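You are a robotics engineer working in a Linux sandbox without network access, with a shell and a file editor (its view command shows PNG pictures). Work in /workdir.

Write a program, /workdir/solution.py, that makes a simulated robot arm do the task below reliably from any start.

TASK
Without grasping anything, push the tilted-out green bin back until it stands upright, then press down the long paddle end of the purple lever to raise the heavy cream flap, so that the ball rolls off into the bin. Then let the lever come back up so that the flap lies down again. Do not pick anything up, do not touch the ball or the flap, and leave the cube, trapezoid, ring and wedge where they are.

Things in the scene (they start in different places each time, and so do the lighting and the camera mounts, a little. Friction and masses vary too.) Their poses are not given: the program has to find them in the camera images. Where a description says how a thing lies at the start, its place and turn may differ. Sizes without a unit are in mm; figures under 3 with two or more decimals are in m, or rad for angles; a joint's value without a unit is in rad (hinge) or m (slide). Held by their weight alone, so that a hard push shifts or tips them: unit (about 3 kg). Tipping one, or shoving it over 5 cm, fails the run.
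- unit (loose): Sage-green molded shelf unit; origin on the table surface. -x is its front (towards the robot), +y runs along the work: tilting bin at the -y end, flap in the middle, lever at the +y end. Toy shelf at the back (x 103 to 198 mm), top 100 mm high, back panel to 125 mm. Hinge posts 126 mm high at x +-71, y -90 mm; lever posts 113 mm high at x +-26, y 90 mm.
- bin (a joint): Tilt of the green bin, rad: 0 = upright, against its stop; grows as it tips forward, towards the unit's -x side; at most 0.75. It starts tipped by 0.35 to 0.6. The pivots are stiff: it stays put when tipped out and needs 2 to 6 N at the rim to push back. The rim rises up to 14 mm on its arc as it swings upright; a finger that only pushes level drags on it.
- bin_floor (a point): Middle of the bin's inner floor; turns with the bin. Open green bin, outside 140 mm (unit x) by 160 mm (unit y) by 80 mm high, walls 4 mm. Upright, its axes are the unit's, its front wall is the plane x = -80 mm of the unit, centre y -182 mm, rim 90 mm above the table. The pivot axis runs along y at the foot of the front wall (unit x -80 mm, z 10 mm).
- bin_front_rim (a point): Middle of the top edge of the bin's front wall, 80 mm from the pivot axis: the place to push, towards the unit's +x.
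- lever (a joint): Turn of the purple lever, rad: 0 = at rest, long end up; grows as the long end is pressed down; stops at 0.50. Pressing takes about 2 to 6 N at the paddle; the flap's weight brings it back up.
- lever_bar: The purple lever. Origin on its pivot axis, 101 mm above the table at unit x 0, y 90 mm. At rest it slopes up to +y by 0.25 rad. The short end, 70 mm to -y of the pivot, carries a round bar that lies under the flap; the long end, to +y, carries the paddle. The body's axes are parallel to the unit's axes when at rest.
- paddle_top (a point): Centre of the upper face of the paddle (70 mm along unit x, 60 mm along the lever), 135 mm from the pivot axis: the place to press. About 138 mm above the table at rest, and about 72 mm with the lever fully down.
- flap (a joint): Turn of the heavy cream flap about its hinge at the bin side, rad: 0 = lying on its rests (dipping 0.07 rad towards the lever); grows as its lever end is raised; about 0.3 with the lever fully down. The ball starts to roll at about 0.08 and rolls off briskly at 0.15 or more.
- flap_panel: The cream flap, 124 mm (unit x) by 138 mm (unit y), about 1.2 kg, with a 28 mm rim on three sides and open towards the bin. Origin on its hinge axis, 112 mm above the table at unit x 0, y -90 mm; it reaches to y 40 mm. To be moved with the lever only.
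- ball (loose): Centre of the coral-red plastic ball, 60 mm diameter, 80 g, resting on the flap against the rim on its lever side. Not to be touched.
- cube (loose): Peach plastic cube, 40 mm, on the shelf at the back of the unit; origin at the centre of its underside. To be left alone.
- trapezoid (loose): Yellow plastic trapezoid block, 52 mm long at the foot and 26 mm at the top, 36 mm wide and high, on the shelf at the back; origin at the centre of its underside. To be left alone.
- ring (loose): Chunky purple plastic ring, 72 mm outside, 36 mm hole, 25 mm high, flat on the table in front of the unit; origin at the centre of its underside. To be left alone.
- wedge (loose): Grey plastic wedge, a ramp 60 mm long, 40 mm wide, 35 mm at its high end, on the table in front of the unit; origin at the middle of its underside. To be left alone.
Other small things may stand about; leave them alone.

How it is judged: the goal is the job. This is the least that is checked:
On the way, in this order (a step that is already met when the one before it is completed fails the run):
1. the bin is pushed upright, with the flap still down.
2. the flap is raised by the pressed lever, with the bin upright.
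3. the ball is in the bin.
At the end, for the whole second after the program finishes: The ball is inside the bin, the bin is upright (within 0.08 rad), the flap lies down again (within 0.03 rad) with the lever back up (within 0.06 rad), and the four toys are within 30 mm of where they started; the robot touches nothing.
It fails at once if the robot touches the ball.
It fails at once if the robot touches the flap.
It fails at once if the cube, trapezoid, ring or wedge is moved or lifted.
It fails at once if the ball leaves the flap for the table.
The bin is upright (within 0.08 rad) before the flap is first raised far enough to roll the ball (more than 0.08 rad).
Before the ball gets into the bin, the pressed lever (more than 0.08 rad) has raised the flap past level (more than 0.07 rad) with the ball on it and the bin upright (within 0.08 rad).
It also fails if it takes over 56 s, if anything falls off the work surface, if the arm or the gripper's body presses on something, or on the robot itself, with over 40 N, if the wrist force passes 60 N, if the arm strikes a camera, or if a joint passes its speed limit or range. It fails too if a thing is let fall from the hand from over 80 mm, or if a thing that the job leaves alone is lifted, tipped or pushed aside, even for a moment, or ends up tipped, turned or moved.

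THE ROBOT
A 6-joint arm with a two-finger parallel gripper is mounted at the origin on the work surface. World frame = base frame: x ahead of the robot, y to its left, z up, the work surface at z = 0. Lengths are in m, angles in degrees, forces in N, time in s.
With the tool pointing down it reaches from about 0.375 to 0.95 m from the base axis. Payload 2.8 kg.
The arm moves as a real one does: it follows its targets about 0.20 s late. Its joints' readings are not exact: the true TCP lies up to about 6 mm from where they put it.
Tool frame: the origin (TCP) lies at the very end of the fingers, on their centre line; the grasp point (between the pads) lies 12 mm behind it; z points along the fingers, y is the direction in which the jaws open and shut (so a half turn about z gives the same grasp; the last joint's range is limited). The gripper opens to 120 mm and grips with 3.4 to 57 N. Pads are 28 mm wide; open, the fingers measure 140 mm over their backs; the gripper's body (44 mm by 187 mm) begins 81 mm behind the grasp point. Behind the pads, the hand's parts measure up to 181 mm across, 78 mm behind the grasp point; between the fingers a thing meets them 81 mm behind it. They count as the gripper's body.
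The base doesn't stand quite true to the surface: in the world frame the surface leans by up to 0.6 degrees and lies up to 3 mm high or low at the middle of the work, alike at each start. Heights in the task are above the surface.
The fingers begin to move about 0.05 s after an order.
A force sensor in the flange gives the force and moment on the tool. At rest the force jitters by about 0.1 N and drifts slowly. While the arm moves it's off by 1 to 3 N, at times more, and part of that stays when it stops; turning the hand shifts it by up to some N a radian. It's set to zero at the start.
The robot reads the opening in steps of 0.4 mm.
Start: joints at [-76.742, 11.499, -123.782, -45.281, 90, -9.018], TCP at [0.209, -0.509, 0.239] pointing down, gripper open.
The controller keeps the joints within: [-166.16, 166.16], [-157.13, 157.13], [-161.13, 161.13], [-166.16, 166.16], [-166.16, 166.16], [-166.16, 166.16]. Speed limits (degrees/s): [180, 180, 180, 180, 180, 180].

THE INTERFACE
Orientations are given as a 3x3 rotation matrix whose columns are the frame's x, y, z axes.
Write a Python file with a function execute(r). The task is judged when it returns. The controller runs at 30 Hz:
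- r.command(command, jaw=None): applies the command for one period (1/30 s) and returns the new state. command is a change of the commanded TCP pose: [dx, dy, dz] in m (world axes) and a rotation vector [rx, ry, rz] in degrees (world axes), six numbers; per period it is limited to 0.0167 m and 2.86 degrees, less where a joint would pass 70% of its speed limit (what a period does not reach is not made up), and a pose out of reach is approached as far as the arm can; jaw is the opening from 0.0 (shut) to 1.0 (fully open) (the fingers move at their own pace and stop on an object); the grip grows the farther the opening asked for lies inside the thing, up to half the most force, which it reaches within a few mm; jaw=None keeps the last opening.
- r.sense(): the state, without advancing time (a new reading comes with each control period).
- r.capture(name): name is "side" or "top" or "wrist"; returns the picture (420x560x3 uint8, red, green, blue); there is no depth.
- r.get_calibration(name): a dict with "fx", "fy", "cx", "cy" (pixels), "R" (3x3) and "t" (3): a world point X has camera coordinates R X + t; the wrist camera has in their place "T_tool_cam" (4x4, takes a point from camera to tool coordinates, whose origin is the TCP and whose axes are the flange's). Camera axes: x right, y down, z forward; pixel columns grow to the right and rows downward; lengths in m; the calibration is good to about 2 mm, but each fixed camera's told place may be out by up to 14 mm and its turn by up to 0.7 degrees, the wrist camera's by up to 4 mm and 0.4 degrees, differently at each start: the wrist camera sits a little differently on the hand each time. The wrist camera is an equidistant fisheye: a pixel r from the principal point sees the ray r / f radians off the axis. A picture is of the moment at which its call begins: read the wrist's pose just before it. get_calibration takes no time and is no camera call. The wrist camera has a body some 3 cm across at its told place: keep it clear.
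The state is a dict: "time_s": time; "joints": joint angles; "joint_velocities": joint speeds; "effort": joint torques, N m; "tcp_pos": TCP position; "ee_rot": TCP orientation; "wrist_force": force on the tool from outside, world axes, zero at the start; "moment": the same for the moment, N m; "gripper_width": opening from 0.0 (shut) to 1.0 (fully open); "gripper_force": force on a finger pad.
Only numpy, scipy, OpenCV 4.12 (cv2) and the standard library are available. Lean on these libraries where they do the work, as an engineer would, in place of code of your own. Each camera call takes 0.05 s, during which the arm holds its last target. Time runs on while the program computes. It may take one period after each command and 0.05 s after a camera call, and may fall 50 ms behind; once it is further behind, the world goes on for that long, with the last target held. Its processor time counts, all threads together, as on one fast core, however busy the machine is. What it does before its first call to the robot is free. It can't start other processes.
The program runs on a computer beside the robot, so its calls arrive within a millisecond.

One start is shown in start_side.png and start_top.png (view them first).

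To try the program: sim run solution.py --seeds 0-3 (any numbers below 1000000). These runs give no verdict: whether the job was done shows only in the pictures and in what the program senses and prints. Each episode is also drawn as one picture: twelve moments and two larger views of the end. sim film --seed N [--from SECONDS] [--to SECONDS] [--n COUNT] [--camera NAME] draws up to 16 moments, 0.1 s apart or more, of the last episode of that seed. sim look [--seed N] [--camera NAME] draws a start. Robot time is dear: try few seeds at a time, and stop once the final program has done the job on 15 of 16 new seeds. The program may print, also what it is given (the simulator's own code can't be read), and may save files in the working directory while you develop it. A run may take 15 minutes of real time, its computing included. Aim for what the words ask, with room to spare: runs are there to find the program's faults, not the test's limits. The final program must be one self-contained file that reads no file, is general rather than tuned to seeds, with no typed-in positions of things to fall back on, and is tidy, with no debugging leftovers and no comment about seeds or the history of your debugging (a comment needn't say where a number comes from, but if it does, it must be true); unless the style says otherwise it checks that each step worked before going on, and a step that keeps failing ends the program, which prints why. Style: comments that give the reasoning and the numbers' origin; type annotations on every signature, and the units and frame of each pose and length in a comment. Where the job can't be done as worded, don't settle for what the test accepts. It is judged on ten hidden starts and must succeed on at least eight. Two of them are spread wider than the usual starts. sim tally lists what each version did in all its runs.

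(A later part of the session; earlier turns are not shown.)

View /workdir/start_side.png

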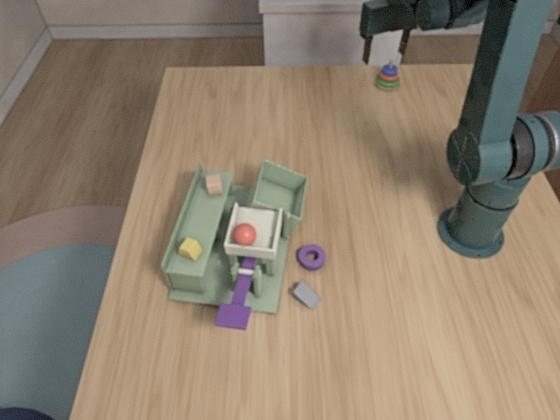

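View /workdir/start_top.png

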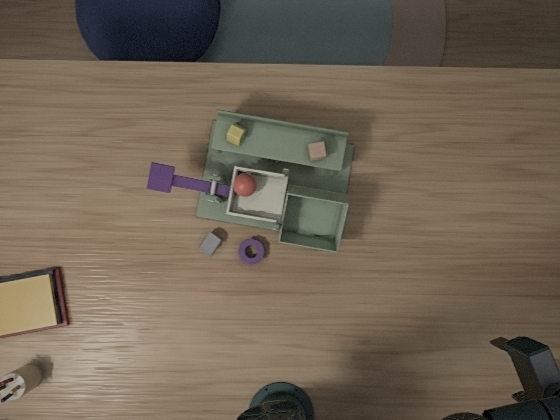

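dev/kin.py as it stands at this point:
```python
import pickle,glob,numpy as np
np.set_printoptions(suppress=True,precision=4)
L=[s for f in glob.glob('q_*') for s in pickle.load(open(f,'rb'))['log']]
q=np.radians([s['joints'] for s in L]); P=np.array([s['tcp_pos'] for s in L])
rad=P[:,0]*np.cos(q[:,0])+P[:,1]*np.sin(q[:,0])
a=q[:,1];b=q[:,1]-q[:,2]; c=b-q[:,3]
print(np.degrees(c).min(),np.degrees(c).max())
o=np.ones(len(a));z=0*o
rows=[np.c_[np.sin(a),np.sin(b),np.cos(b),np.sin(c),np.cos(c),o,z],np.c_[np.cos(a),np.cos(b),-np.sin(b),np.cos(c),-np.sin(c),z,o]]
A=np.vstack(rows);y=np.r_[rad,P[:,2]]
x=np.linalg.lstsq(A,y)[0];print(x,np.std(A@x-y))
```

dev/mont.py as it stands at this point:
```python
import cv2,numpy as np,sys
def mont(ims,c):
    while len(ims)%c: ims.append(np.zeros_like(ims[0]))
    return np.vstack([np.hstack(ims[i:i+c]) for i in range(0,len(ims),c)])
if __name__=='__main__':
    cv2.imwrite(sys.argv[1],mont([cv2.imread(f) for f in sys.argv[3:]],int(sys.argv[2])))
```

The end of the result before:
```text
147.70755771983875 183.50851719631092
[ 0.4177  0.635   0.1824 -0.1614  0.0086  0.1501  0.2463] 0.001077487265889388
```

```bash
cd /workdir/dev; sed -i 's/c=b-q\[:,3\]/c=b+q[:,3]/' kin.py; python3 kin.py
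cat > vis.py <<'E'
import pickle,glob,cv2,numpy as np,time
from scipy.spatial.transform import Rotation as Rot
from scipy.optimize import least_squares
from mont import mont
def cam(s,cal):
    T=np.eye(4);T[:3,:3]=s['ee_rot'];T[:3,3]=s['tcp_pos']; return np.linalg.inv(T@cal['T_tool_cam'])
def proj(P,T,cal):
    c=P@T[:3,:3].T+T[:3,3]; r=np.hypot(c[:,0],c[:,1]); a=np.arctan2(r,c[:,2])/r
    return np.c_[cal['cx']+cal['fx']*a*c[:,0],cal['cy']+cal['fy']*a*c[:,1]]
if __name__=='__main__':
  ims=[]
  for f in sorted(glob.glob('q_*')):
    D=pickle.load(open(f,'rb'))
    im=cv2.GaussianBlur(D['views'][2][1].astype(np.float32),(0,0),1)
    R,G,B=[im[...,k] for k in range(3)]; S=R+G+B+10
    for ch in ((G-R)/S,(B-G)/S,(R-G)/S*0.5):
        ims.append(cv2.applyColorMap(np.clip(128+ch*1000,0,255).astype(np.uint8),cv2.COLORMAP_JET))
  cv2.imwrite('m.png',mont(ims,3))
E
python3 vis.py
```

View /workdir/dev/m.png

```text
88.8262387258481 90.96318951485355
[ 0.4193  0.369   0.      0.2001  0.2401 -0.0001  0.3299] 1.9914578682945417e-06
```

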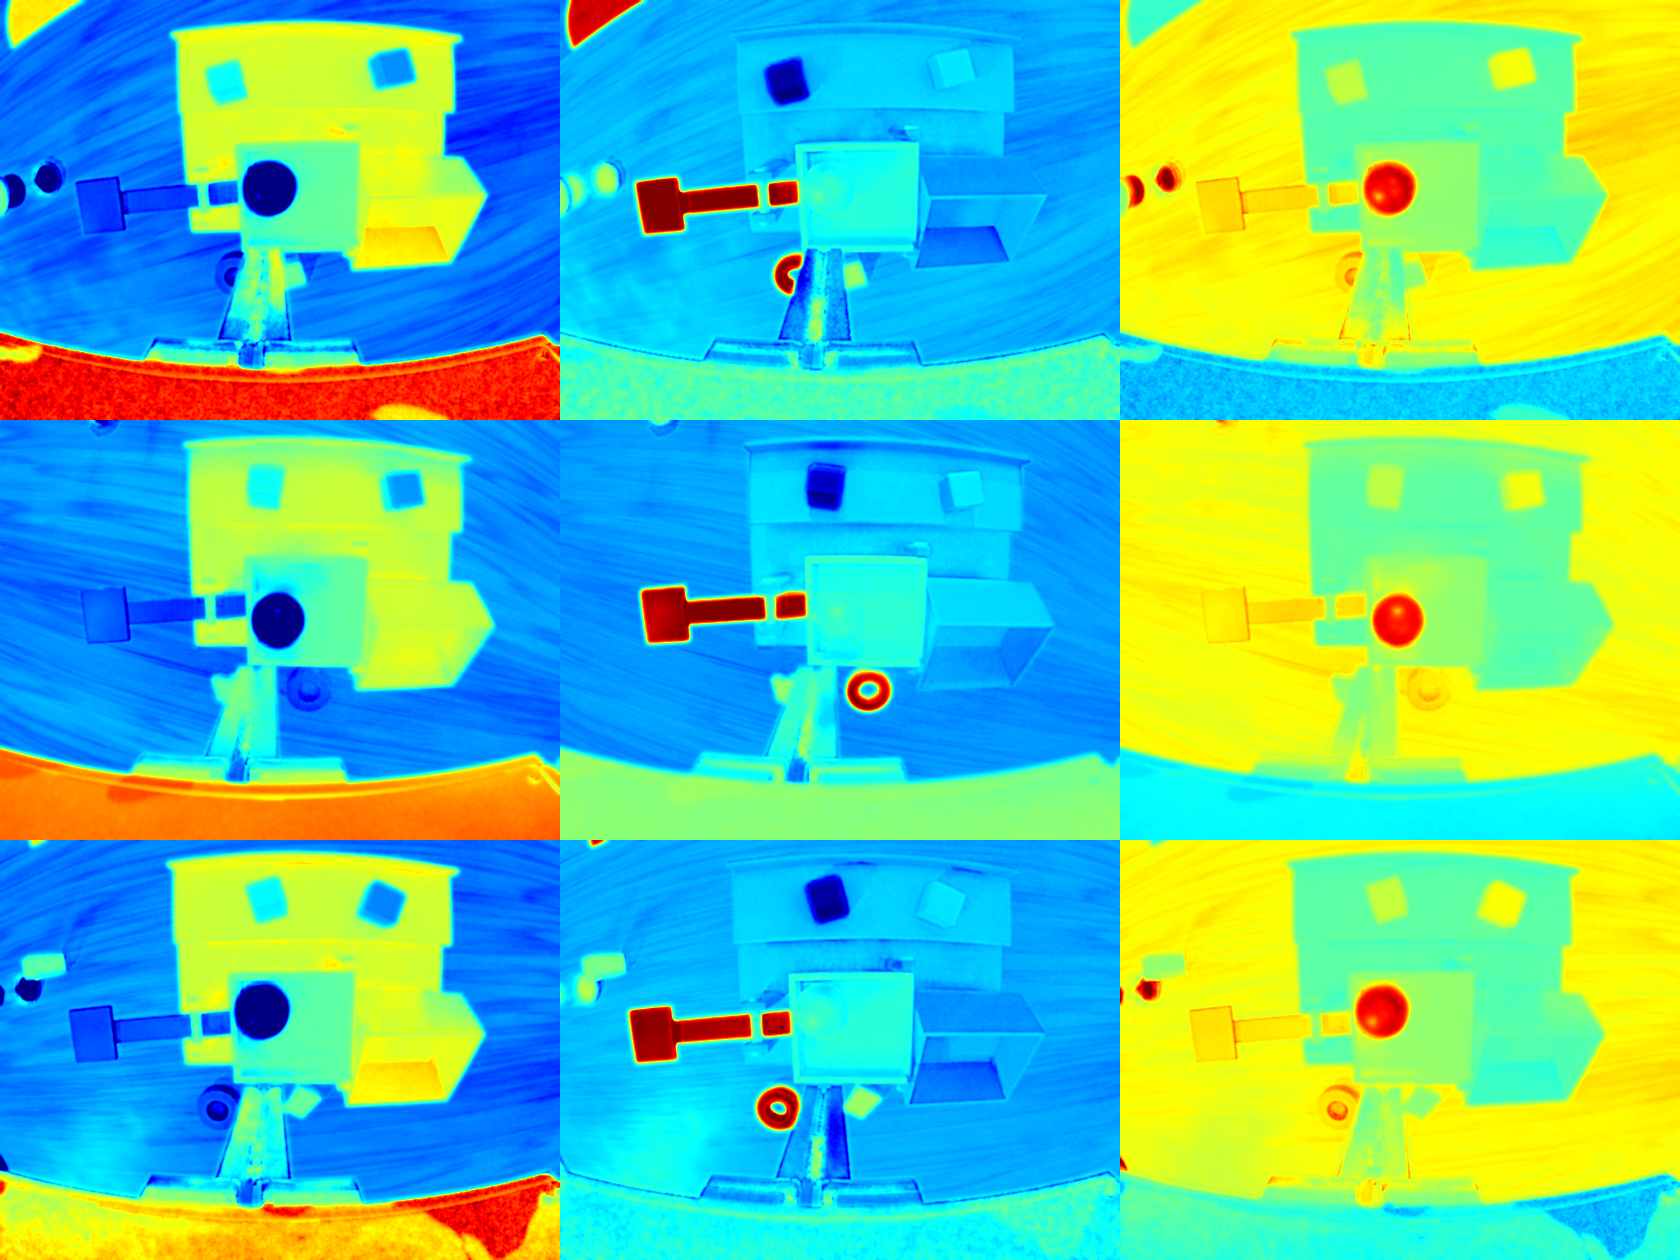

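```bash
cd /workdir/dev; cat > meas.py <<'E'
import pickle,glob,cv2,numpy as np
from scipy.spatial.transform import Rotation as Rot
from scipy.optimize import least_squares
from scipy.ndimage import map_coordinates
from vis import cam,proj
from mont import mont
np.set_printoptions(suppress=True,precision=4,linewidth=160)
def hinge(P,piv,ax,a): return Rot.from_rotvec(np.array(ax)*a).apply(P)+piv
def model(st,g):
    bw,back,fy,fz,fx,bz=g
    lev=lambda P:hinge(P,(0,.09,.101),(1,0,0),.25)
    bi=lambda P:hinge(P,(-.08,-.182,.01),(0,-1,0),st[4])
    fl=lambda P:hinge(P,(0,-.09,.112),(1,0,0),-.07)
    I=lambda P:P
    E=[('padfar',1,1,lev,(.03,.165,.004),(-.03,.165,.004)),('padback',1,1,lev,(.035,.11,.004),(.035,.16,.004)),('padfront',1,1,lev,(-.035,.16,.004),(-.035,.11,.004)),
    ('barb',1,1,lev,(bw,.025,bz),(bw,.09,bz)),('barf',1,1,lev,(-bw,.09,bz),(-bw,.025,bz)),
    ('panel',0,1,I,(back,-.19,.125),(back,.07,.125)),
    ('binfront',0,1,bi,(0,.07,.08),(0,-.07,.08)),('binside',0,1,bi,(.01,-.08,.08),(.13,-.08,.08)),
    ('flapback',0,-1,fl,(fx,.02,fz),(fx,.12,fz)),('flapend1',0,-1,fl,(.057,fy,fz),(.025,fy,fz)),('flapend2',0,-1,fl,(-.025,fy,fz),(-.057,fy,fz))]
    out=[]
    for n,c,s,f,a,b in E:
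        P=f(np.linspace(a,b,12)); out.append((n,c,s,Rot.from_euler('z',st[3]).apply(P)+st[:3]))
    return out
def chans(im):
    im=im.astype(np.float32);R,G,B=[im[...,k] for k in range(3)];S=R+G+B+10
    return [cv2.GaussianBlur(c,(0,0),1) for c in ((G-R)/S,(B-G)/S)]
Ds=[pickle.load(open(f,'rb')) for f in sorted(glob.glob('q_*'))]
V=[[(cam(s,D['wrist_cal']),chans(im),im) for s,im in D['views']] for D in Ds]
x=np.r_[np.concatenate([[*D['coarse'][0],0,D['coarse'][1],.5] for D in Ds]),.015,.2,.13,.028,.062,0.0]
for rng in (25,20,12,6,4,4):
    obs=[]
    for i,D in enumerate(Ds):
        M=model(x[5*i:5*i+5],x[15:])
        for j,(T,ch,im) in enumerate(V[i]):
            for k,(n,c,s,P) in enumerate(M):
                if rng>10 and n.startswith(('bar','flap')): continue
                if j==3 and n.startswith('bin'): continue
                uv=proj(P,T,D['wrist_cal']); t=np.gradient(uv,axis=0); t/=np.linalg.norm(t,axis=1)[:,None]; nn=np.c_[-t[:,1],t[:,0]]
                o=np.arange(-rng,rng+.1,.25); Q=uv[:,None]+o[None,:,None]*nn[:,None]
                pr=map_coordinates(ch[c],[Q[...,1],Q[...,0]],order=1,cval=np.nan); gr=-s*(pr[:,8:]-pr[:,:-8]); gr=np.nan_to_num(gr)
                b=gr.argmax(1); ok=(gr.max(1)>.012)&~np.isnan(pr).any(1)&~((uv[:,1]>240)&(abs(uv[:,0]-260)<45))
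                if ok.any(): obs.append((i,j,k,ok,(uv+o[b+4][:,None]*nn)[ok],nn[ok],gr.max(1)[ok].mean()))
    def res(x,split=False):
        Ms=[model(x[5*i:5*i+5],x[15:]) for i in range(3)]
        r=[((proj(Ms[i][k][3],V[i][j][0],Ds[i]['wrist_cal'])[ok]-q)*nn).sum(1) for i,j,k,ok,q,nn,_ in obs]
        return r if split else np.concatenate(r+[(x[15:]-[.015,.2,.13,.028,.062,0])*100])
    x=least_squares(res,x,loss='soft_l1',x_scale=.01).x
print(x[:15].reshape(3,5),x[15:],[D['coarse'] for D in Ds])
names=[m[0] for m in model(x[:5],x[15:])]
for k,n in enumerate(names): print(n,' '.join('%d%d:%.1f(%.2f)'%(o[0],o[1],-np.median(r),o[6]) for o,r in zip(obs,res(x,True)) if o[2]==k))
ims=[]
for i in range(3):
  for j in (0,2):
    im=cv2.resize(V[i][j][2][:300,:,::-1],None,fx=2,fy=2)
    for m in model(x[5*i:5*i+5],x[15:]):
        for p in proj(m[3],V[i][j][0],Ds[i]['wrist_cal']): cv2.circle(im,tuple((p*2+1).astype(int)),1,(0,255,255),-1)
    ims.append(im)
cv2.imwrite('m.png',mont(ims,2))
E
python3 meas.py
```

View /workdir/dev/m.png

```text
[[ 0.5809 -0.0549 -0.0085 -0.2727  0.5168]
 [ 0.4727 -0.0274 -0.0093  0.245   0.5683]
 [ 0.6181 -0.1076 -0.0054 -0.0746  0.5381]] [ 0.015   0.2038  0.132   0.0264  0.0646 -0.0039] [(array([ 0.5919, -0.0522]), np.float64(-0.2980689042822017)), (array([ 0.4729, -0.0129]), np.float64(0.250941787324679)), (array([ 0.6162, -0.1099]), np.float64(-0.08340260012433863))]
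padfar 02:0.2(0.07) 03:-1.0(0.06) 12:0.5(0.07) 13:-0.5(0.08) 22:-0.3(0.07) 23:-0.7(0.06)
padback 02:-0.2(0.09) 03:0.9(0.09) 12:-0.2(0.06) 13:0.8(0.06) 22:-0.5(0.09) 23:0.0(0.09)
padfront 02:-0.3(0.07) 12:0.0(0.07) 22:-0.5(0.06)
barb 00:-0.4(0.07) 01:-1.0(0.07) 02:-0.4(0.08) 03:0.5(0.08) 10:-0.0(0.08) 11:-0.4(0.07) 12:-0.7(0.06) 13:1.2(0.05) 20:-0.5(0.08) 21:-0.7(0.08) 22:-0.5(0.07) 23:0.3(0.08)
barf 00:0.1(0.07) 01:1.2(0.06) 02:0.2(0.07) 03:-0.3(0.07) 10:-0.1(0.08) 11:0.5(0.07) 12:0.3(0.08) 13:0.3(0.06) 20:-0.3(0.07) 21:-0.0(0.06) 22:0.1(0.07) 23:-0.3(0.07)
panel 01:-1.0(0.03) 02:-0.3(0.04) 03:0.7(0.04) 11:-0.5(0.03) 12:0.4(0.02) 13:0.9(0.03) 21:-2.0(0.03) 22:-0.9(0.03) 23:0.1(0.04)
binfront 00:-0.3(0.03) 01:0.5(0.03) 02:-0.5(0.03) 10:-0.7(0.03) 11:1.0(0.03) 12:0.7(0.03) 20:-0.3(0.03) 21:0.3(0.03) 22:-0.0(0.03)
binside 00:-0.8(0.04) 01:0.3(0.03) 02:0.9(0.03) 10:-2.1(0.02) 11:-0.3(0.02) 12:0.8(0.02) 20:-1.0(0.03) 21:0.0(0.03) 22:1.2(0.03)
flapback 00:-0.0(0.01) 01:-2.0(0.01) 02:-0.0(0.01) 03:1.5(0.02) 10:-0.9(0.01) 11:-0.8(0.01) 20:0.2(0.02) 22:-0.3(0.01) 23:0.5(0.01)
flapend1 00:0.4(0.06) 01:-0.1(0.05) 02:0.2(0.01) 10:-1.1(0.02) 11:-0.6(0.02) 20:2.4(0.05) 21:1.8(0.04) 22:0.3(0.02)
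flapend2 00:2.9(0.02) 01:-0.6(0.02) 02:-0.1(0.01) 10:-1.0(0.03) 11:0.1(0.04) 20:2.9(0.01)
```

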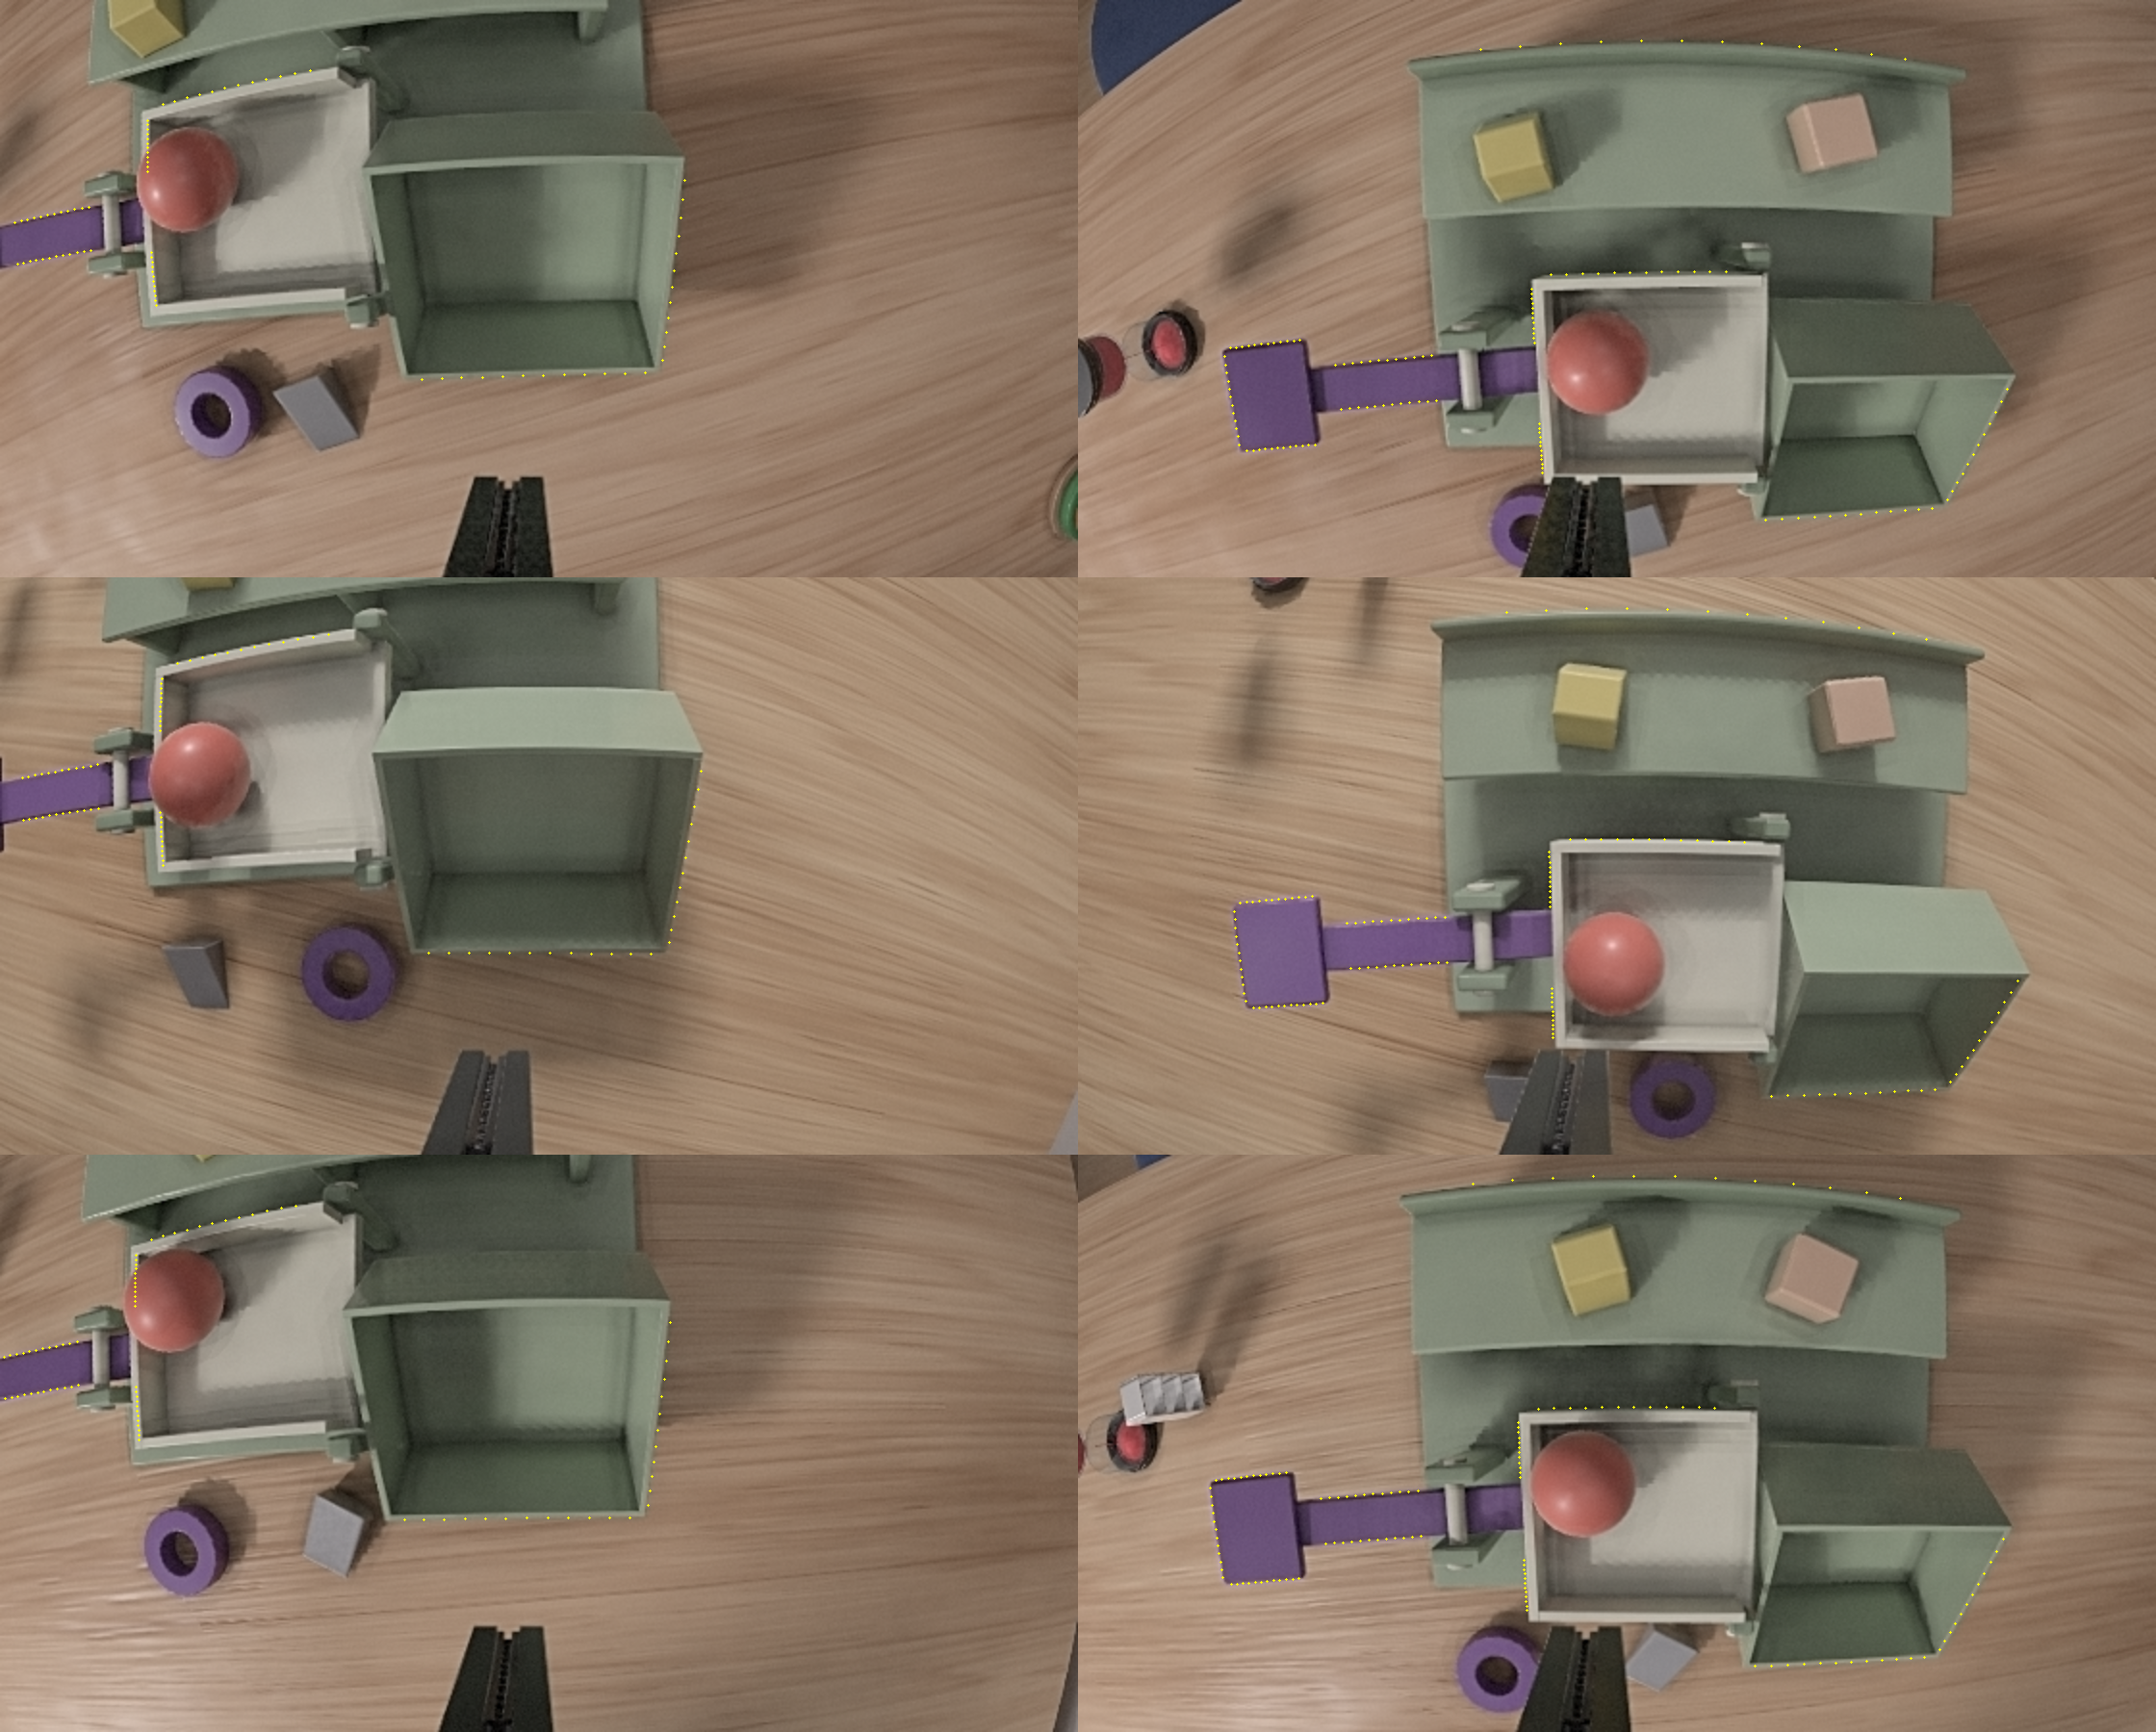

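```bash
cd /workdir; cat > solution.py <<'E'
"""Push the tilted bin upright, then press the lever so that the ball rolls into it.

The top camera finds the unit roughly. From a survey pose above it, the wrist camera then fits
the outlines of the lever, the bin and the back panel. The shut fingers push the bin's rim
along its arc until its stop is felt, and press the paddle along its arc until the ball is seen
in the bin. Each step is checked by a new survey.

Lengths are in m, angles in rad, forces in N and times in s. "World" is the robot's base frame,
"unit" is the shelf unit's frame. Dimensions are the task's unless a comment says otherwise.
"""
from collections.abc import Callable, Iterator, Sequence
from typing import Any, NamedTuple

import cv2
import numpy as np
from scipy.ndimage import map_coordinates
from scipy.optimize import least_squares
from scipy.spatial.transform import Rotation

Array = np.ndarray
RATE = 30  # control periods per s
ATTEMPTS = 3  # tries at a step before the program gives up

# The mechanism: points in the unit frame, m.
BIN_PIVOT = np.array([-0.080, -0.182, 0.010])  # middle of the foot of the front wall
BIN_SIZE = np.array([0.140, 0.160, 0.080])  # outside, along unit x, y, z when upright
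LEVER_PIVOT = np.array([0.0, 0.090, 0.101])
LEVER_REST_SLOPE = 0.25  # rad
# Lever frame (origin on the pivot, y along the lever), m. The 4 mm follow from the top's
# height of 138 mm at rest.
PADDLE_TOP = np.array([0.0, 0.135, 0.004])
BALL_RADIUS = 0.030  # m
BALL_Z_ON_FLAP = 0.140  # m, ball's centre above the table: about the hinge's height + radius
BALL_Z_IN_BIN = 0.044  # m, likewise: pivot 10 mm + floor 4 mm + radius

# The hand.
FINGER_HALF_WIDTH = 0.014  # m, along tool x, which is the direction of the push
# TCP in the unit frame, m: from here the wrist camera sees paddle, bin and back panel at once.
SURVEY_POINT = np.array([0.0, -0.01, 0.32])
TRAVEL_Z = 0.24  # m, TCP above the table: clears the ball's top (about 0.17) and the tipped bin
TRAVEL_SPEED = 0.25  # m/s
COLLISION_FORCE = 15.0  # N; the sensor's own error in a free move is a few N

# Limits of the checks, rad: inside the task's 0.08 and 0.06, to allow for the error of the fit.
UPRIGHT_TILT = 0.05
LEVER_UP_TURN = 0.04


class StepFailed(Exception):
    """A step of the job did not work; the message says why."""


class Scene(NamedTuple):
    """The unit's pose in the world and its two visible joints."""

    x: float  # m, world
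    y: float  # m, world
    z: float  # m, world: height of the table under the unit, as the arm reckons it
    yaw: float  # rad, about world z
    tilt: float = 0.0  # rad, bin
    lever: float = 0.0  # rad

    def to_world(self, points: Array) -> Array:
        """Unit frame to world frame, m."""
        return Rotation.from_euler("z", self.yaw).apply(points) + self[:3]

    def to_unit(self, points: Array) -> Array:
        """World frame to unit frame, m."""
        return Rotation.from_euler("z", -self.yaw).apply(points - np.array(self[:3]))


def bin_to_unit(points: Array, tilt: float) -> Array:
    """Bin frame (origin BIN_PIVOT, the unit's axes when upright) to unit frame, m."""
    return Rotation.from_euler("y", -tilt).apply(points) + BIN_PIVOT


def lever_to_unit(points: Array, turn: float) -> Array:
    """Lever frame to unit frame, m, with the paddle pressed down by `turn` rad."""
    return Rotation.from_euler("x", LEVER_REST_SLOPE - turn).apply(points) + LEVER_PIVOT


# ------------------------------------------------------------------------------------ vision

class Picture:
    """A camera picture, its geometry, and colour ratios that shadows hardly change."""

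    def __init__(self, r: Any, name: str) -> None:
        cal = r.get_calibration(name)
        self.fisheye = name == "wrist"
        # Camera pose in the world: `axes` has the camera's axes as columns, `origin` is in m.
        if self.fisheye:
            state, mount = r.sense(), np.asarray(cal["T_tool_cam"])
            self.axes = state["ee_rot"] @ mount[:3, :3]
            self.origin = state["ee_rot"] @ mount[:3, 3] + state["tcp_pos"]
        else:
            self.axes = np.asarray(cal["R"]).T
            self.origin = -self.axes @ cal["t"]
        self.focal = np.array([cal["fx"], cal["fy"]])  # px
        self.centre = np.array([cal["cx"], cal["cy"]])  # px
        red, green, blue = cv2.split(r.capture(name).astype(np.float32))
        total = red + green + blue + 10.0  # the 10 keeps noise in black areas small
        # Typical values in the pictures. Green: unit +0.02, table -0.07, ball -0.2.
        # Purple: lever +0.13, table and unit -0.05.
        self.green = cv2.GaussianBlur((green - red) / total, (0, 0), 1.0)
        self.purple = cv2.GaussianBlur((blue - green) / total, (0, 0), 1.0)

    def project(self, points: Array) -> Array:
        """Pixels (column, row) of world points, m."""
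        cam = (points - self.origin) @ self.axes
        off_axis = np.maximum(np.hypot(cam[:, 0], cam[:, 1]), 1e-9)
        scale = np.arctan2(off_axis, cam[:, 2]) / off_axis if self.fisheye else 1 / cam[:, 2]
        return self.centre + self.focal * cam[:, :2] * scale[:, None]

    def on_plane(self, pixels: Array, height: float) -> Array:
        """World points, m, at which the pixels' rays meet the plane z = `height` m."""
        flat = (pixels - self.centre) / self.focal
        radius = np.maximum(np.linalg.norm(flat, axis=1), 1e-9)
        depth = radius / np.tan(radius) if self.fisheye else np.ones(len(flat))
        rays = np.column_stack([flat, depth]) @ self.axes.T
        return self.origin + rays * ((height - self.origin[2]) / rays[:, 2:])


def blobs(mask: Array) -> Iterator[tuple[Array, Array, float]]:
    """Yield each blob's pixels (column, row), and its largest inner circle's centre and radius.

    All are in px. The thickest blob comes first.
    """
    mask = mask.astype(np.uint8)
    _, labels, stats, _ = cv2.connectedComponentsWithStats(mask)
    inside = cv2.distanceTransform(mask, cv2.DIST_L2, 5)
    found = []
    for label in np.flatnonzero(stats[1:, cv2.CC_STAT_AREA] > 60) + 1:
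        rows, cols = np.nonzero(labels == label)
        pixels, depth = np.column_stack([cols, rows]), inside[rows, cols]
        found.append((pixels, pixels[depth > 0.8 * depth.max()].mean(axis=0), float(depth.max())))
    yield from sorted(found, key=lambda blob: -blob[2])


def find_lever(picture: Picture) -> Scene | None:
    """Rough pose of the unit from its lever: the purple blob that is a pad with a tail."""
    paddle_in_unit = lever_to_unit(PADDLE_TOP, 0.0)
    bar_z = 0.112  # m above the table, midway between pivot and paddle
    # Purple has more blue and more red than green; the second rules out blue things.
    for pixels, centre, _ in blobs((picture.purple > 0.03) & (picture.green < -0.015)):
        paddle = picture.on_plane(centre[None], paddle_in_unit[2])[0]
        distance = np.linalg.norm(picture.on_plane(pixels, paddle_in_unit[2]) - paddle, axis=1)
        # The paddle's corners lie 46 mm from its centre and the pivot 135 mm; the purple
        # ring, 72 mm across, has nothing that far out.
        on_bar = (distance > 0.055) & (distance < 0.120)
        if not 0.090 < distance.max() < 0.220 or on_bar.sum() < 20:
            continue
        along = paddle - picture.on_plane(pixels[on_bar], bar_z).mean(axis=0)
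        yaw = float(np.arctan2(-along[0], along[1]))
        origin = paddle - Rotation.from_euler("z", yaw).apply(paddle_in_unit)
        return Scene(origin[0], origin[1], 0.0, yaw)
    return None


def outline(*ends: tuple[Sequence[float], Sequence[float]]) -> Array:
    """Sixteen points along each of the given straight edges: (edge, point, xyz), m."""
    return np.array([np.linspace(start, end, 16) for start, end in ends])


# Edges seen against the table from the survey pose, each in its part's own frame, m. They run
# anticlockwise round their part as seen from above. The bar's place and the panel's x are not
# in the task and were measured in wrist pictures.
LEVER_EDGES = outline(
    ((0.030, 0.165, 0.004), (-0.030, 0.165, 0.004)),  # paddle's end
    ((0.035, 0.110, 0.004), (0.035, 0.160, 0.004)),  # paddle's sides
    ((-0.035, 0.160, 0.004), (-0.035, 0.110, 0.004)),
    ((0.015, 0.025, -0.004), (0.015, 0.090, -0.004)),  # bar's sides
    ((-0.015, 0.090, -0.004), (-0.015, 0.025, -0.004)))
PANEL_EDGES = outline(
    ((0.203, -0.190, 0.125), (0.203, -0.060, 0.125)),
    ((0.203, -0.060, 0.125), (0.203, 0.070, 0.125)))
BIN_EDGES = outline(
    ((0.0, 0.070, 0.080), (0.0, -0.070, 0.080)),  # front rim
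    ((0.010, -0.080, 0.080), (0.130, -0.080, 0.080)))  # rim of the -y wall
LEVER_ROWS, PANEL_ROWS, BIN_ROWS = slice(0, 5), slice(5, 7), slice(7, 9)
EDGE_STEP = 0.012  # least colour step over 2 px; the weakest true edges show about 0.025


def edge_pixels(picture: Picture, scene: Scene) -> Array:
    """Where the model's edges fall in the picture: (edge, point, column and row), px."""
    points = np.vstack([lever_to_unit(LEVER_EDGES.reshape(-1, 3), scene.lever),
                        PANEL_EDGES.reshape(-1, 3),
                        bin_to_unit(BIN_EDGES.reshape(-1, 3), scene.tilt)])
    return picture.project(scene.to_world(points)).reshape(-1, LEVER_EDGES.shape[1], 2)


def match_edges(picture: Picture, scene: Scene, reach: float) -> tuple[Array, Array, Array]:
    """Seek each part's colour step within `reach` px across its edges.

    Returns the pixels found, the outward normals, and whether each step is strong enough.
    """
    pixels = edge_pixels(picture, scene)
    tangent = np.gradient(pixels, axis=1)
    normal = tangent[..., ::-1] * (-1, 1) / np.linalg.norm(tangent, axis=2, keepdims=True)
    offsets = np.arange(-reach - 1, reach + 1.1, 0.25)  # px; 8 samples make 2 px
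    cols, rows = np.moveaxis(pixels[:, :, None] + offsets[:, None] * normal[:, :, None], 3, 0)
    profile = map_coordinates(picture.green, [rows, cols], order=1, mode="nearest")
    profile[LEVER_ROWS] = map_coordinates(
        picture.purple, [rows[LEVER_ROWS], cols[LEVER_ROWS]], order=1, mode="nearest")
    step = profile[..., :-8] - profile[..., 8:]
    found = pixels + offsets[step.argmax(axis=2) + 4, None] * normal
    return found, normal, step.max(axis=2) > EDGE_STEP


def refine(picture: Picture, scene: Scene, free: Sequence[str], reach: float,
           with_bin: bool = True) -> Scene:
    """Fit the `free` fields of the scene to the edges found within `reach` px."""
    found, normal, strong = match_edges(picture, scene, reach)
    strong[BIN_ROWS] &= with_bin
    if strong.sum() < 2 * len(free):
        return scene

    def with_values(values: Array) -> Scene:
        return scene._replace(**dict(zip(free, map(float, values))))

    def misfit(values: Array) -> Array:
        return ((edge_pixels(picture, with_values(values)) - found) * normal).sum(axis=2)[strong]

    start = [getattr(scene, name) for name in free]
    return with_values(least_squares(misfit, start, loss="soft_l1", x_scale=0.01, max_nfev=15).x)


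def fit_scene(picture: Picture, guess: Scene, free: Sequence[str]) -> Scene | None:
    """Fit the model to a survey picture; None if its edges do not bear the result out."""
    scene = refine(picture, guess, ("x", "y", "yaw"), 14, with_bin=False)
    # The bin may be anywhere in its range, so take the tilt at which most of its rim is found.
    tilts = [scene._replace(tilt=float(tilt)) for tilt in np.linspace(0.0, 0.75, 16)]
    scene = max(tilts, key=lambda s: match_edges(picture, s, 1)[2][BIN_ROWS][0].sum())
    for reach in (10, 5, 3):
        scene = refine(picture, scene, free, reach)
    found, _, strong = match_edges(picture, scene, 5)
    agrees = strong & (np.linalg.norm(found - edge_pixels(picture, scene), axis=2) < 2.5)
    return scene if agrees.mean(axis=1).min() > 0.5 else None


def ball_in(picture: Picture, scene: Scene, height: float, low: Array, high: Array) -> bool:
    """Whether the ball is seen with its centre between `low` and `high` (unit x and y, m).

    `height` is that of its centre above the table there, m.
    """
    for _, centre, radius in blobs(picture.green < -0.14):
        point = picture.on_plane(centre[None], scene.z + height)[0]
        size = radius * np.linalg.norm(point - picture.origin) / picture.focal[0]  # m
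        place = scene.to_unit(point)[:2]
        # A wall may hide part of the ball, so half its radius is enough.
        if 0.5 < size / BALL_RADIUS < 1.5 and np.all((low < place) & (place < high)):
            return True
    return False


def ball_on_flap(picture: Picture, scene: Scene) -> bool:
    """Whether the ball is seen within the flap's outline (unit x and y, m)."""
    return ball_in(picture, scene, BALL_Z_ON_FLAP,
                   np.array([-0.062, -0.090]), np.array([0.062, 0.040]))


def ball_in_bin(picture: Picture, scene: Scene) -> bool:
    """Whether the ball is seen within the upright bin's outline (unit x and y, m)."""
    low = BIN_PIVOT[:2] - (0.0, BIN_SIZE[1] / 2)
    return ball_in(picture, scene, BALL_Z_IN_BIN, low, low + BIN_SIZE[:2])


# ------------------------------------------------------------------------------------ motion

def hand_rotation(position: Array, yaw: float) -> Rotation:
    """Tool orientation in the world at a TCP position (world, m): down, tool x at `yaw` rad.

    Pointing straight down, the arm reaches no nearer than 0.375 m to its base axis. Inside
    0.40 m the fingers therefore lean towards the base, which by the arm's link lengths keeps
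    the wrist 0.27 m per rad farther out. Up to 0.26 rad the wrist camera clears the bin.
    """
    radius = np.hypot(position[0], position[1])
    lean = np.clip((0.40 - radius) / 0.27, 0.0, 0.26)
    axis = np.array([-position[1], position[0], 0.0]) / radius
    return Rotation.from_rotvec(lean * axis) * Rotation.from_euler("xz", [np.pi, yaw])


class Arm:
    """Moves the TCP with the fingers shut, and keeps account of the commanded pose."""

    def __init__(self, r: Any) -> None:
        self.r = r
        self.state = r.sense()
        self.position = np.array(self.state["tcp_pos"])  # commanded TCP, world, m
        self.rotation = Rotation.from_matrix(self.state["ee_rot"])  # commanded, world

    def step(self, position: Array, rotation: Rotation) -> Array:
        """Command a TCP pose (world, m) for one period; return the wrist force (world, N)."""
        turn = (rotation * self.rotation.inv()).as_rotvec(degrees=True)
        self.state = self.r.command(np.concatenate([position - self.position, turn]), 0.0)
        self.position, self.rotation = position, rotation
        return np.array(self.state["wrist_force"])

    def hold(self, seconds: float) -> Array:
        """Stand still; return the mean wrist force of the last 0.2 s (world, N)."""
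        forces = [self.step(self.position, self.rotation) for _ in range(round(seconds * RATE))]
        return np.mean(forces[-6:], axis=0)

    def settle(self) -> Array:
        """Come to rest in free space; return the force sensor's offset there (world, N)."""
        offset = self.hold(0.7)  # the arm lags by 0.2 s and then swings a little
        # The controller does not tell its target, but at rest and untouched the arm is on it.
        self.position = np.array(self.state["tcp_pos"])
        self.rotation = Rotation.from_matrix(self.state["ee_rot"])
        return offset

    def move(self, scene: Scene, goal: Array, speed: float = TRAVEL_SPEED) -> None:
        """Go straight to `goal` (unit frame, m) at a mean `speed` m/s, starting and ending softly."""
        start, end = self.position, scene.to_world(goal)
        turn = (self.rotation * hand_rotation(start, scene.yaw).inv()).as_rotvec()
        seconds = max(np.linalg.norm(end - start) / speed, np.linalg.norm(turn) / 0.7, 0.4)
        before = np.array(self.state["wrist_force"])
        for time in np.linspace(0.0, 1.0, round(seconds * RATE) + 1)[1:]:
            share = time * time * (3 - 2 * time)
            position = start + share * (end - start)
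            rotation = Rotation.from_rotvec((1 - share) * turn) * hand_rotation(position, scene.yaw)
            if np.linalg.norm(self.step(position, rotation) - before) > COLLISION_FORCE:
                raise StepFailed("the hand met something on its way")

    def rise(self, scene: Scene) -> None:
        """Go straight up to the travel height, if below it."""
        here = scene.to_unit(self.position)
        if here[2] < TRAVEL_Z:
            self.move(scene, np.array([here[0], here[1], TRAVEL_Z]))

    def approach(self, scene: Scene, goal: Array) -> Array:
        """Come down on `goal` (unit frame, m) from above; return the force offset (world, N)."""
        self.move(scene, np.array([goal[0], goal[1], TRAVEL_Z]))
        self.settle()
        self.move(scene, goal, 0.15)
        return self.settle()

    def trace(self, scene: Scene, path: Callable[[float], Array], start: float, end: float,
              speed: float) -> Iterator[tuple[float, Array]]:
        """Follow `path` (parameter -> TCP in the unit frame, m) at `speed` of its parameter per s.

        Yields the parameter and the wrist force (world, N) each period, so the caller can stop.
        """
        count = max(1, round(abs(end - start) / speed * RATE))
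        for value in np.linspace(start, end, count + 1)[1:]:
            position = scene.to_world(path(value))
            yield float(value), self.step(position, hand_rotation(position, scene.yaw))


# --------------------------------------------------------------------------------- the steps

def locate(r: Any) -> Scene:
    """Rough pose of the unit, as the top camera sees it."""
    for _ in range(ATTEMPTS):
        scene = find_lever(Picture(r, "top"))
        if scene is not None:
            return scene
    raise StepFailed("the top camera does not find the lever")


def survey(arm: Arm, scene: Scene, first: bool = False) -> tuple[Scene, Picture]:
    """Measure the scene with the wrist camera from above the unit.

    The first survey knows that the lever is at rest, which lets the model's size give the
    table's height. Later ones keep that height and measure the lever's turn instead.
    """
    free = ("x", "y", "yaw", "tilt", "z" if first else "lever")
    arm.rise(scene)
    for attempt in range(ATTEMPTS):
        # A retry looks from a little aside, in case of glare or a hidden edge.
        arm.move(scene, SURVEY_POINT + attempt * np.array([0.005, -0.015, 0.01]))
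        arm.settle()
        picture = Picture(arm.r, "wrist")
        guess = find_lever(picture) if first else scene
        fitted = None if guess is None else fit_scene(picture, guess, free)
        if fitted is not None:
            print(f"unit at ({fitted.x:.4f}, {fitted.y:.4f}, {fitted.z:.4f}) m, yaw {fitted.yaw:.3f}"
                  f" rad; bin {fitted.tilt:.3f} rad, lever {fitted.lever:.3f} rad")
            return fitted, picture
    raise StepFailed("the wrist camera does not find the unit's outlines where they should be")


def rim_path(gap: float) -> Array:
    """TCP (unit frame, m) with the fingers' side `gap` m in front of the upright front wall.

    The tips stay 20 mm below the rim as it rises on its arc, so the rim does not drag on them.
    """
    rim_height = np.sqrt(BIN_SIZE[2] ** 2 - np.clip(gap, 0.0, 0.055) ** 2)  # 55 mm: full tilt
    return BIN_PIVOT + (-gap - FINGER_HALF_WIDTH, 0.0, rim_height - 0.020)


def push_bin(arm: Arm, scene: Scene) -> None:
    """Push the bin's front rim until its stop is felt, then back off."""
    forward = Rotation.from_euler("z", scene.yaw).apply([1.0, 0.0, 0.0])
    start = BIN_SIZE[2] * np.sin(scene.tilt) + 0.018
    offset = arm.approach(scene, rim_path(start))
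    for gap, force in arm.trace(scene, rim_path, start, 0.012, 0.025):
        if (offset - force) @ forward > 11:
            break
    for gap, force in arm.trace(scene, rim_path, gap, -0.010, 0.005):
        if (offset - force) @ forward > 9:
            break
    for _ in arm.trace(scene, rim_path, gap, gap + 0.025, 0.05):
        pass


def paddle_path(turn: float) -> Array:
    """TCP (unit frame, m) on the paddle's centre with the lever pressed by `turn` rad."""
    return lever_to_unit(PADDLE_TOP, turn)


def press_lever(arm: Arm, scene: Scene, top_scene: Scene, depth: float) -> None:
    """Press the lever by `depth` rad, wait for the ball to arrive, and ease the lever back up."""
    clear = -0.13
    offset = arm.approach(scene, paddle_path(clear))
    for turn, force in arm.trace(scene, paddle_path, clear, depth, 0.2):
        if (force - offset)[2] > 12:
            break
    for _ in range(6):
        arm.hold(0.5)
        if ball_in_bin(Picture(arm.r, "top"), top_scene):
            break
    for _ in arm.trace(scene, paddle_path, turn, clear, 0.2):
        pass


def do_job(arm: Arm) -> None:
    """Do the steps in order, each repeated until a survey shows that it worked."""
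    top_scene = locate(arm.r)
    scene, picture = survey(arm, top_scene, first=True)

    for _ in range(ATTEMPTS):
        push_bin(arm, scene)
        scene, picture = survey(arm, scene)
        if scene.tilt < UPRIGHT_TILT:
            break
    else:
        raise StepFailed(f"the bin is still tipped by {scene.tilt:.2f} rad")

    for depth in np.linspace(0.40, 0.50, ATTEMPTS):
        if not ball_on_flap(picture, scene):
            raise StepFailed("the ball is neither on the flap nor in the bin")
        press_lever(arm, scene, top_scene, depth)
        scene, picture = survey(arm, scene)
        if ball_in_bin(picture, scene):
            break
    else:
        raise StepFailed("the ball did not roll into the bin")

    # Only the flap's weight lifts the lever, so a lever back at rest means that the flap is down.
    if abs(scene.lever) > LEVER_UP_TURN:
        raise StepFailed(f"the lever stays down by {scene.lever:.2f} rad")
    if scene.tilt > UPRIGHT_TILT:
        raise StepFailed(f"the bin has tipped out again, by {scene.tilt:.2f} rad")


def execute(r: Any) -> None:
    """Do the job, or print why it was given up."""
    cv2.setNumThreads(1)
    try:
        do_job(Arm(r))
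    except StepFailed as reason:
        print(f"Stopped: {reason}.")
    else:
        print("Done: the ball is in the upright bin and the lever is back up.")
E
cat > dev/mk.sh <<'E'
#!/bin/bash
# solution + recorder
cd /workdir; cat solution.py - > dev/rec.py <<'P'

_exec=execute
class _R:
    def __init__(s,r): s.r=r; s.log=[]; s.pics=[]; s.cal={}
    def sense(s): return s.r.sense()
    def get_calibration(s,n): s.cal[n]=s.r.get_calibration(n); return s.cal[n]
    def capture(s,n):
        st=s.r.sense(); im=s.r.capture(n); s.pics.append((n,st,im)); return im
    def command(s,c,j=None):
        import sys
        f=sys._getframe(); names=[]
        while f: names.append(f.f_code.co_name); f=f.f_back
        st=s.r.command(c,j); s.log.append((np.array(c),st,names)); return st
def execute(r):
    import pickle,time
    p=_R(r)
    try: _exec(p)
    finally: pickle.dump((p.log,p.pics,p.cal),open('/workdir/dev/r_%04d.pkl'%(int(p.pics[0][2].sum())%10000),'wb')); print('rec',int(p.pics[0][2].sum())%10000)
P
E
chmod +x dev/mk.sh; dev/mk.sh
cat > dev/off.py <<'E'
import sys,pickle,glob,time,cv2,numpy as np
sys.path.insert(0,'/workdir'); import solution as S
class F:
    def __init__(s,cal,st,im): s.c,s.s,s.i=cal,st,im
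    def get_calibration(s,n): return s.c
    def sense(s): return s.s
    def capture(s,n): return s.i
if __name__=='__main__':
  for f in sorted(glob.glob('q_*')):
    D=pickle.load(open(f,'rb'))
    p=S.Picture(F(D['top_cal'],None,D['top']),'top'); t=S.find_lever(p); print(np.round(t,4),S.ball_on_flap(p,t),S.ball_in_bin(p,t))
    t0=time.time();p=S.Picture(F(D['wrist_cal'],*D['views'][2]),'wrist'); g=S.find_lever(p); print(np.round(g,4))
    s=S.fit_scene(p,g,("x","y","yaw","tilt","z")); print(np.round(s,4),time.time()-t0,S.ball_on_flap(p,s),S.ball_in_bin(p,s))
  cal=D['top_cal']; bad=0
  for f in sorted(glob.glob('looks/*')):
    p=S.Picture(F(cal,None,cv2.imread(f)[...,::-1].copy()),'top'); t=S.find_lever(p)
    if t is None or not S.ball_on_flap(p,t) or S.ball_in_bin(p,t): print(f,t)
E
cd dev; python3 off.py
```

```text
[ 0.5961 -0.0542  0.     -0.2792  0.      0.    ] True False
[ 0.5795 -0.0621  0.     -0.2828  0.      0.    ]
[ 0.581  -0.0555 -0.0077 -0.2706  0.5183  0.    ] 0.032073259353637695 True False
[ 0.4738 -0.0127  0.      0.2562  0.      0.    ] True False
[ 0.4769 -0.0349  0.      0.2434  0.      0.    ]
[ 0.4731 -0.0271 -0.0083  0.2487  0.5942  0.    ] 0.031429290771484375 True False
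[ 0.6221 -0.1092  0.     -0.0575  0.      0.    ] True False
[ 0.618  -0.1144  0.     -0.0812  0.      0.    ]
[ 0.618  -0.1084 -0.0054 -0.0739  0.5499  0.    ] 0.03194713592529297 True False
looks/100.png Scene(x=np.float64(0.595975350254299), y=np.float64(-0.0871381480097344), z=0.0, yaw=-0.21409938153953403, tilt=0.0, lever=0.0)
looks/125.png Scene(x=np.float64(0.6130696580313579), y=np.float64(0.048770967472449606), z=0.0, yaw=-0.13009193778823894, tilt=0.0, lever=0.0)
looks/133.png Scene(x=np.float64(0.6114579170549099), y=np.float64(0.0736175942502657), z=0.0, yaw=0.062432704561167014, tilt=0.0, lever=0.0)
looks/138.png Scene(x=np.float64(0.6613403640975208), y=np.float64(-0.025276797308798116), z=0.0, yaw=0.28305211295695176, tilt=0.0, lever=0.0)
looks/151.png Scene(x=np.float64(0.4413140338683044), y=np.float64(-0.13938822384986943), z=0.0, yaw=0.09777246228466951, tilt=0.0, lever=0.0)
looks/158.png Scene(x=np.float64(0.6537902405033592), y=np.float64(0.08133762429449037), z=0.0, yaw=0.07372166495946847, tilt=0.0, lever=0.0)
looks/165.png Scene(x=np.float64(0.616507648932077), y=np.float64(-0.0691835716384184), z=0.0, yaw=0.24677766611069968, tilt=0.0, lever=0.0)
looks/171.png Scene(x=np.float64(0.5815739298713352), y=np.float64(-0.022683082755631634), z=0.0, yaw=-0.08299666178477376, tilt=0.0, lever=0.0)
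looks/173.png Scene(x=np.float64(0.5324151313924278), y=np.float64(0.04342307867944664), z=0.0, yaw=0.005109191223123056, tilt=0.0, lever=0.0)
looks/177.png Scene(x=np.float64(0.5879753244356508), y=np.float64(-0.06152725702851192), z=0.0, yaw=0.013558026492606515, tilt=0.0, lever=0.0)
```

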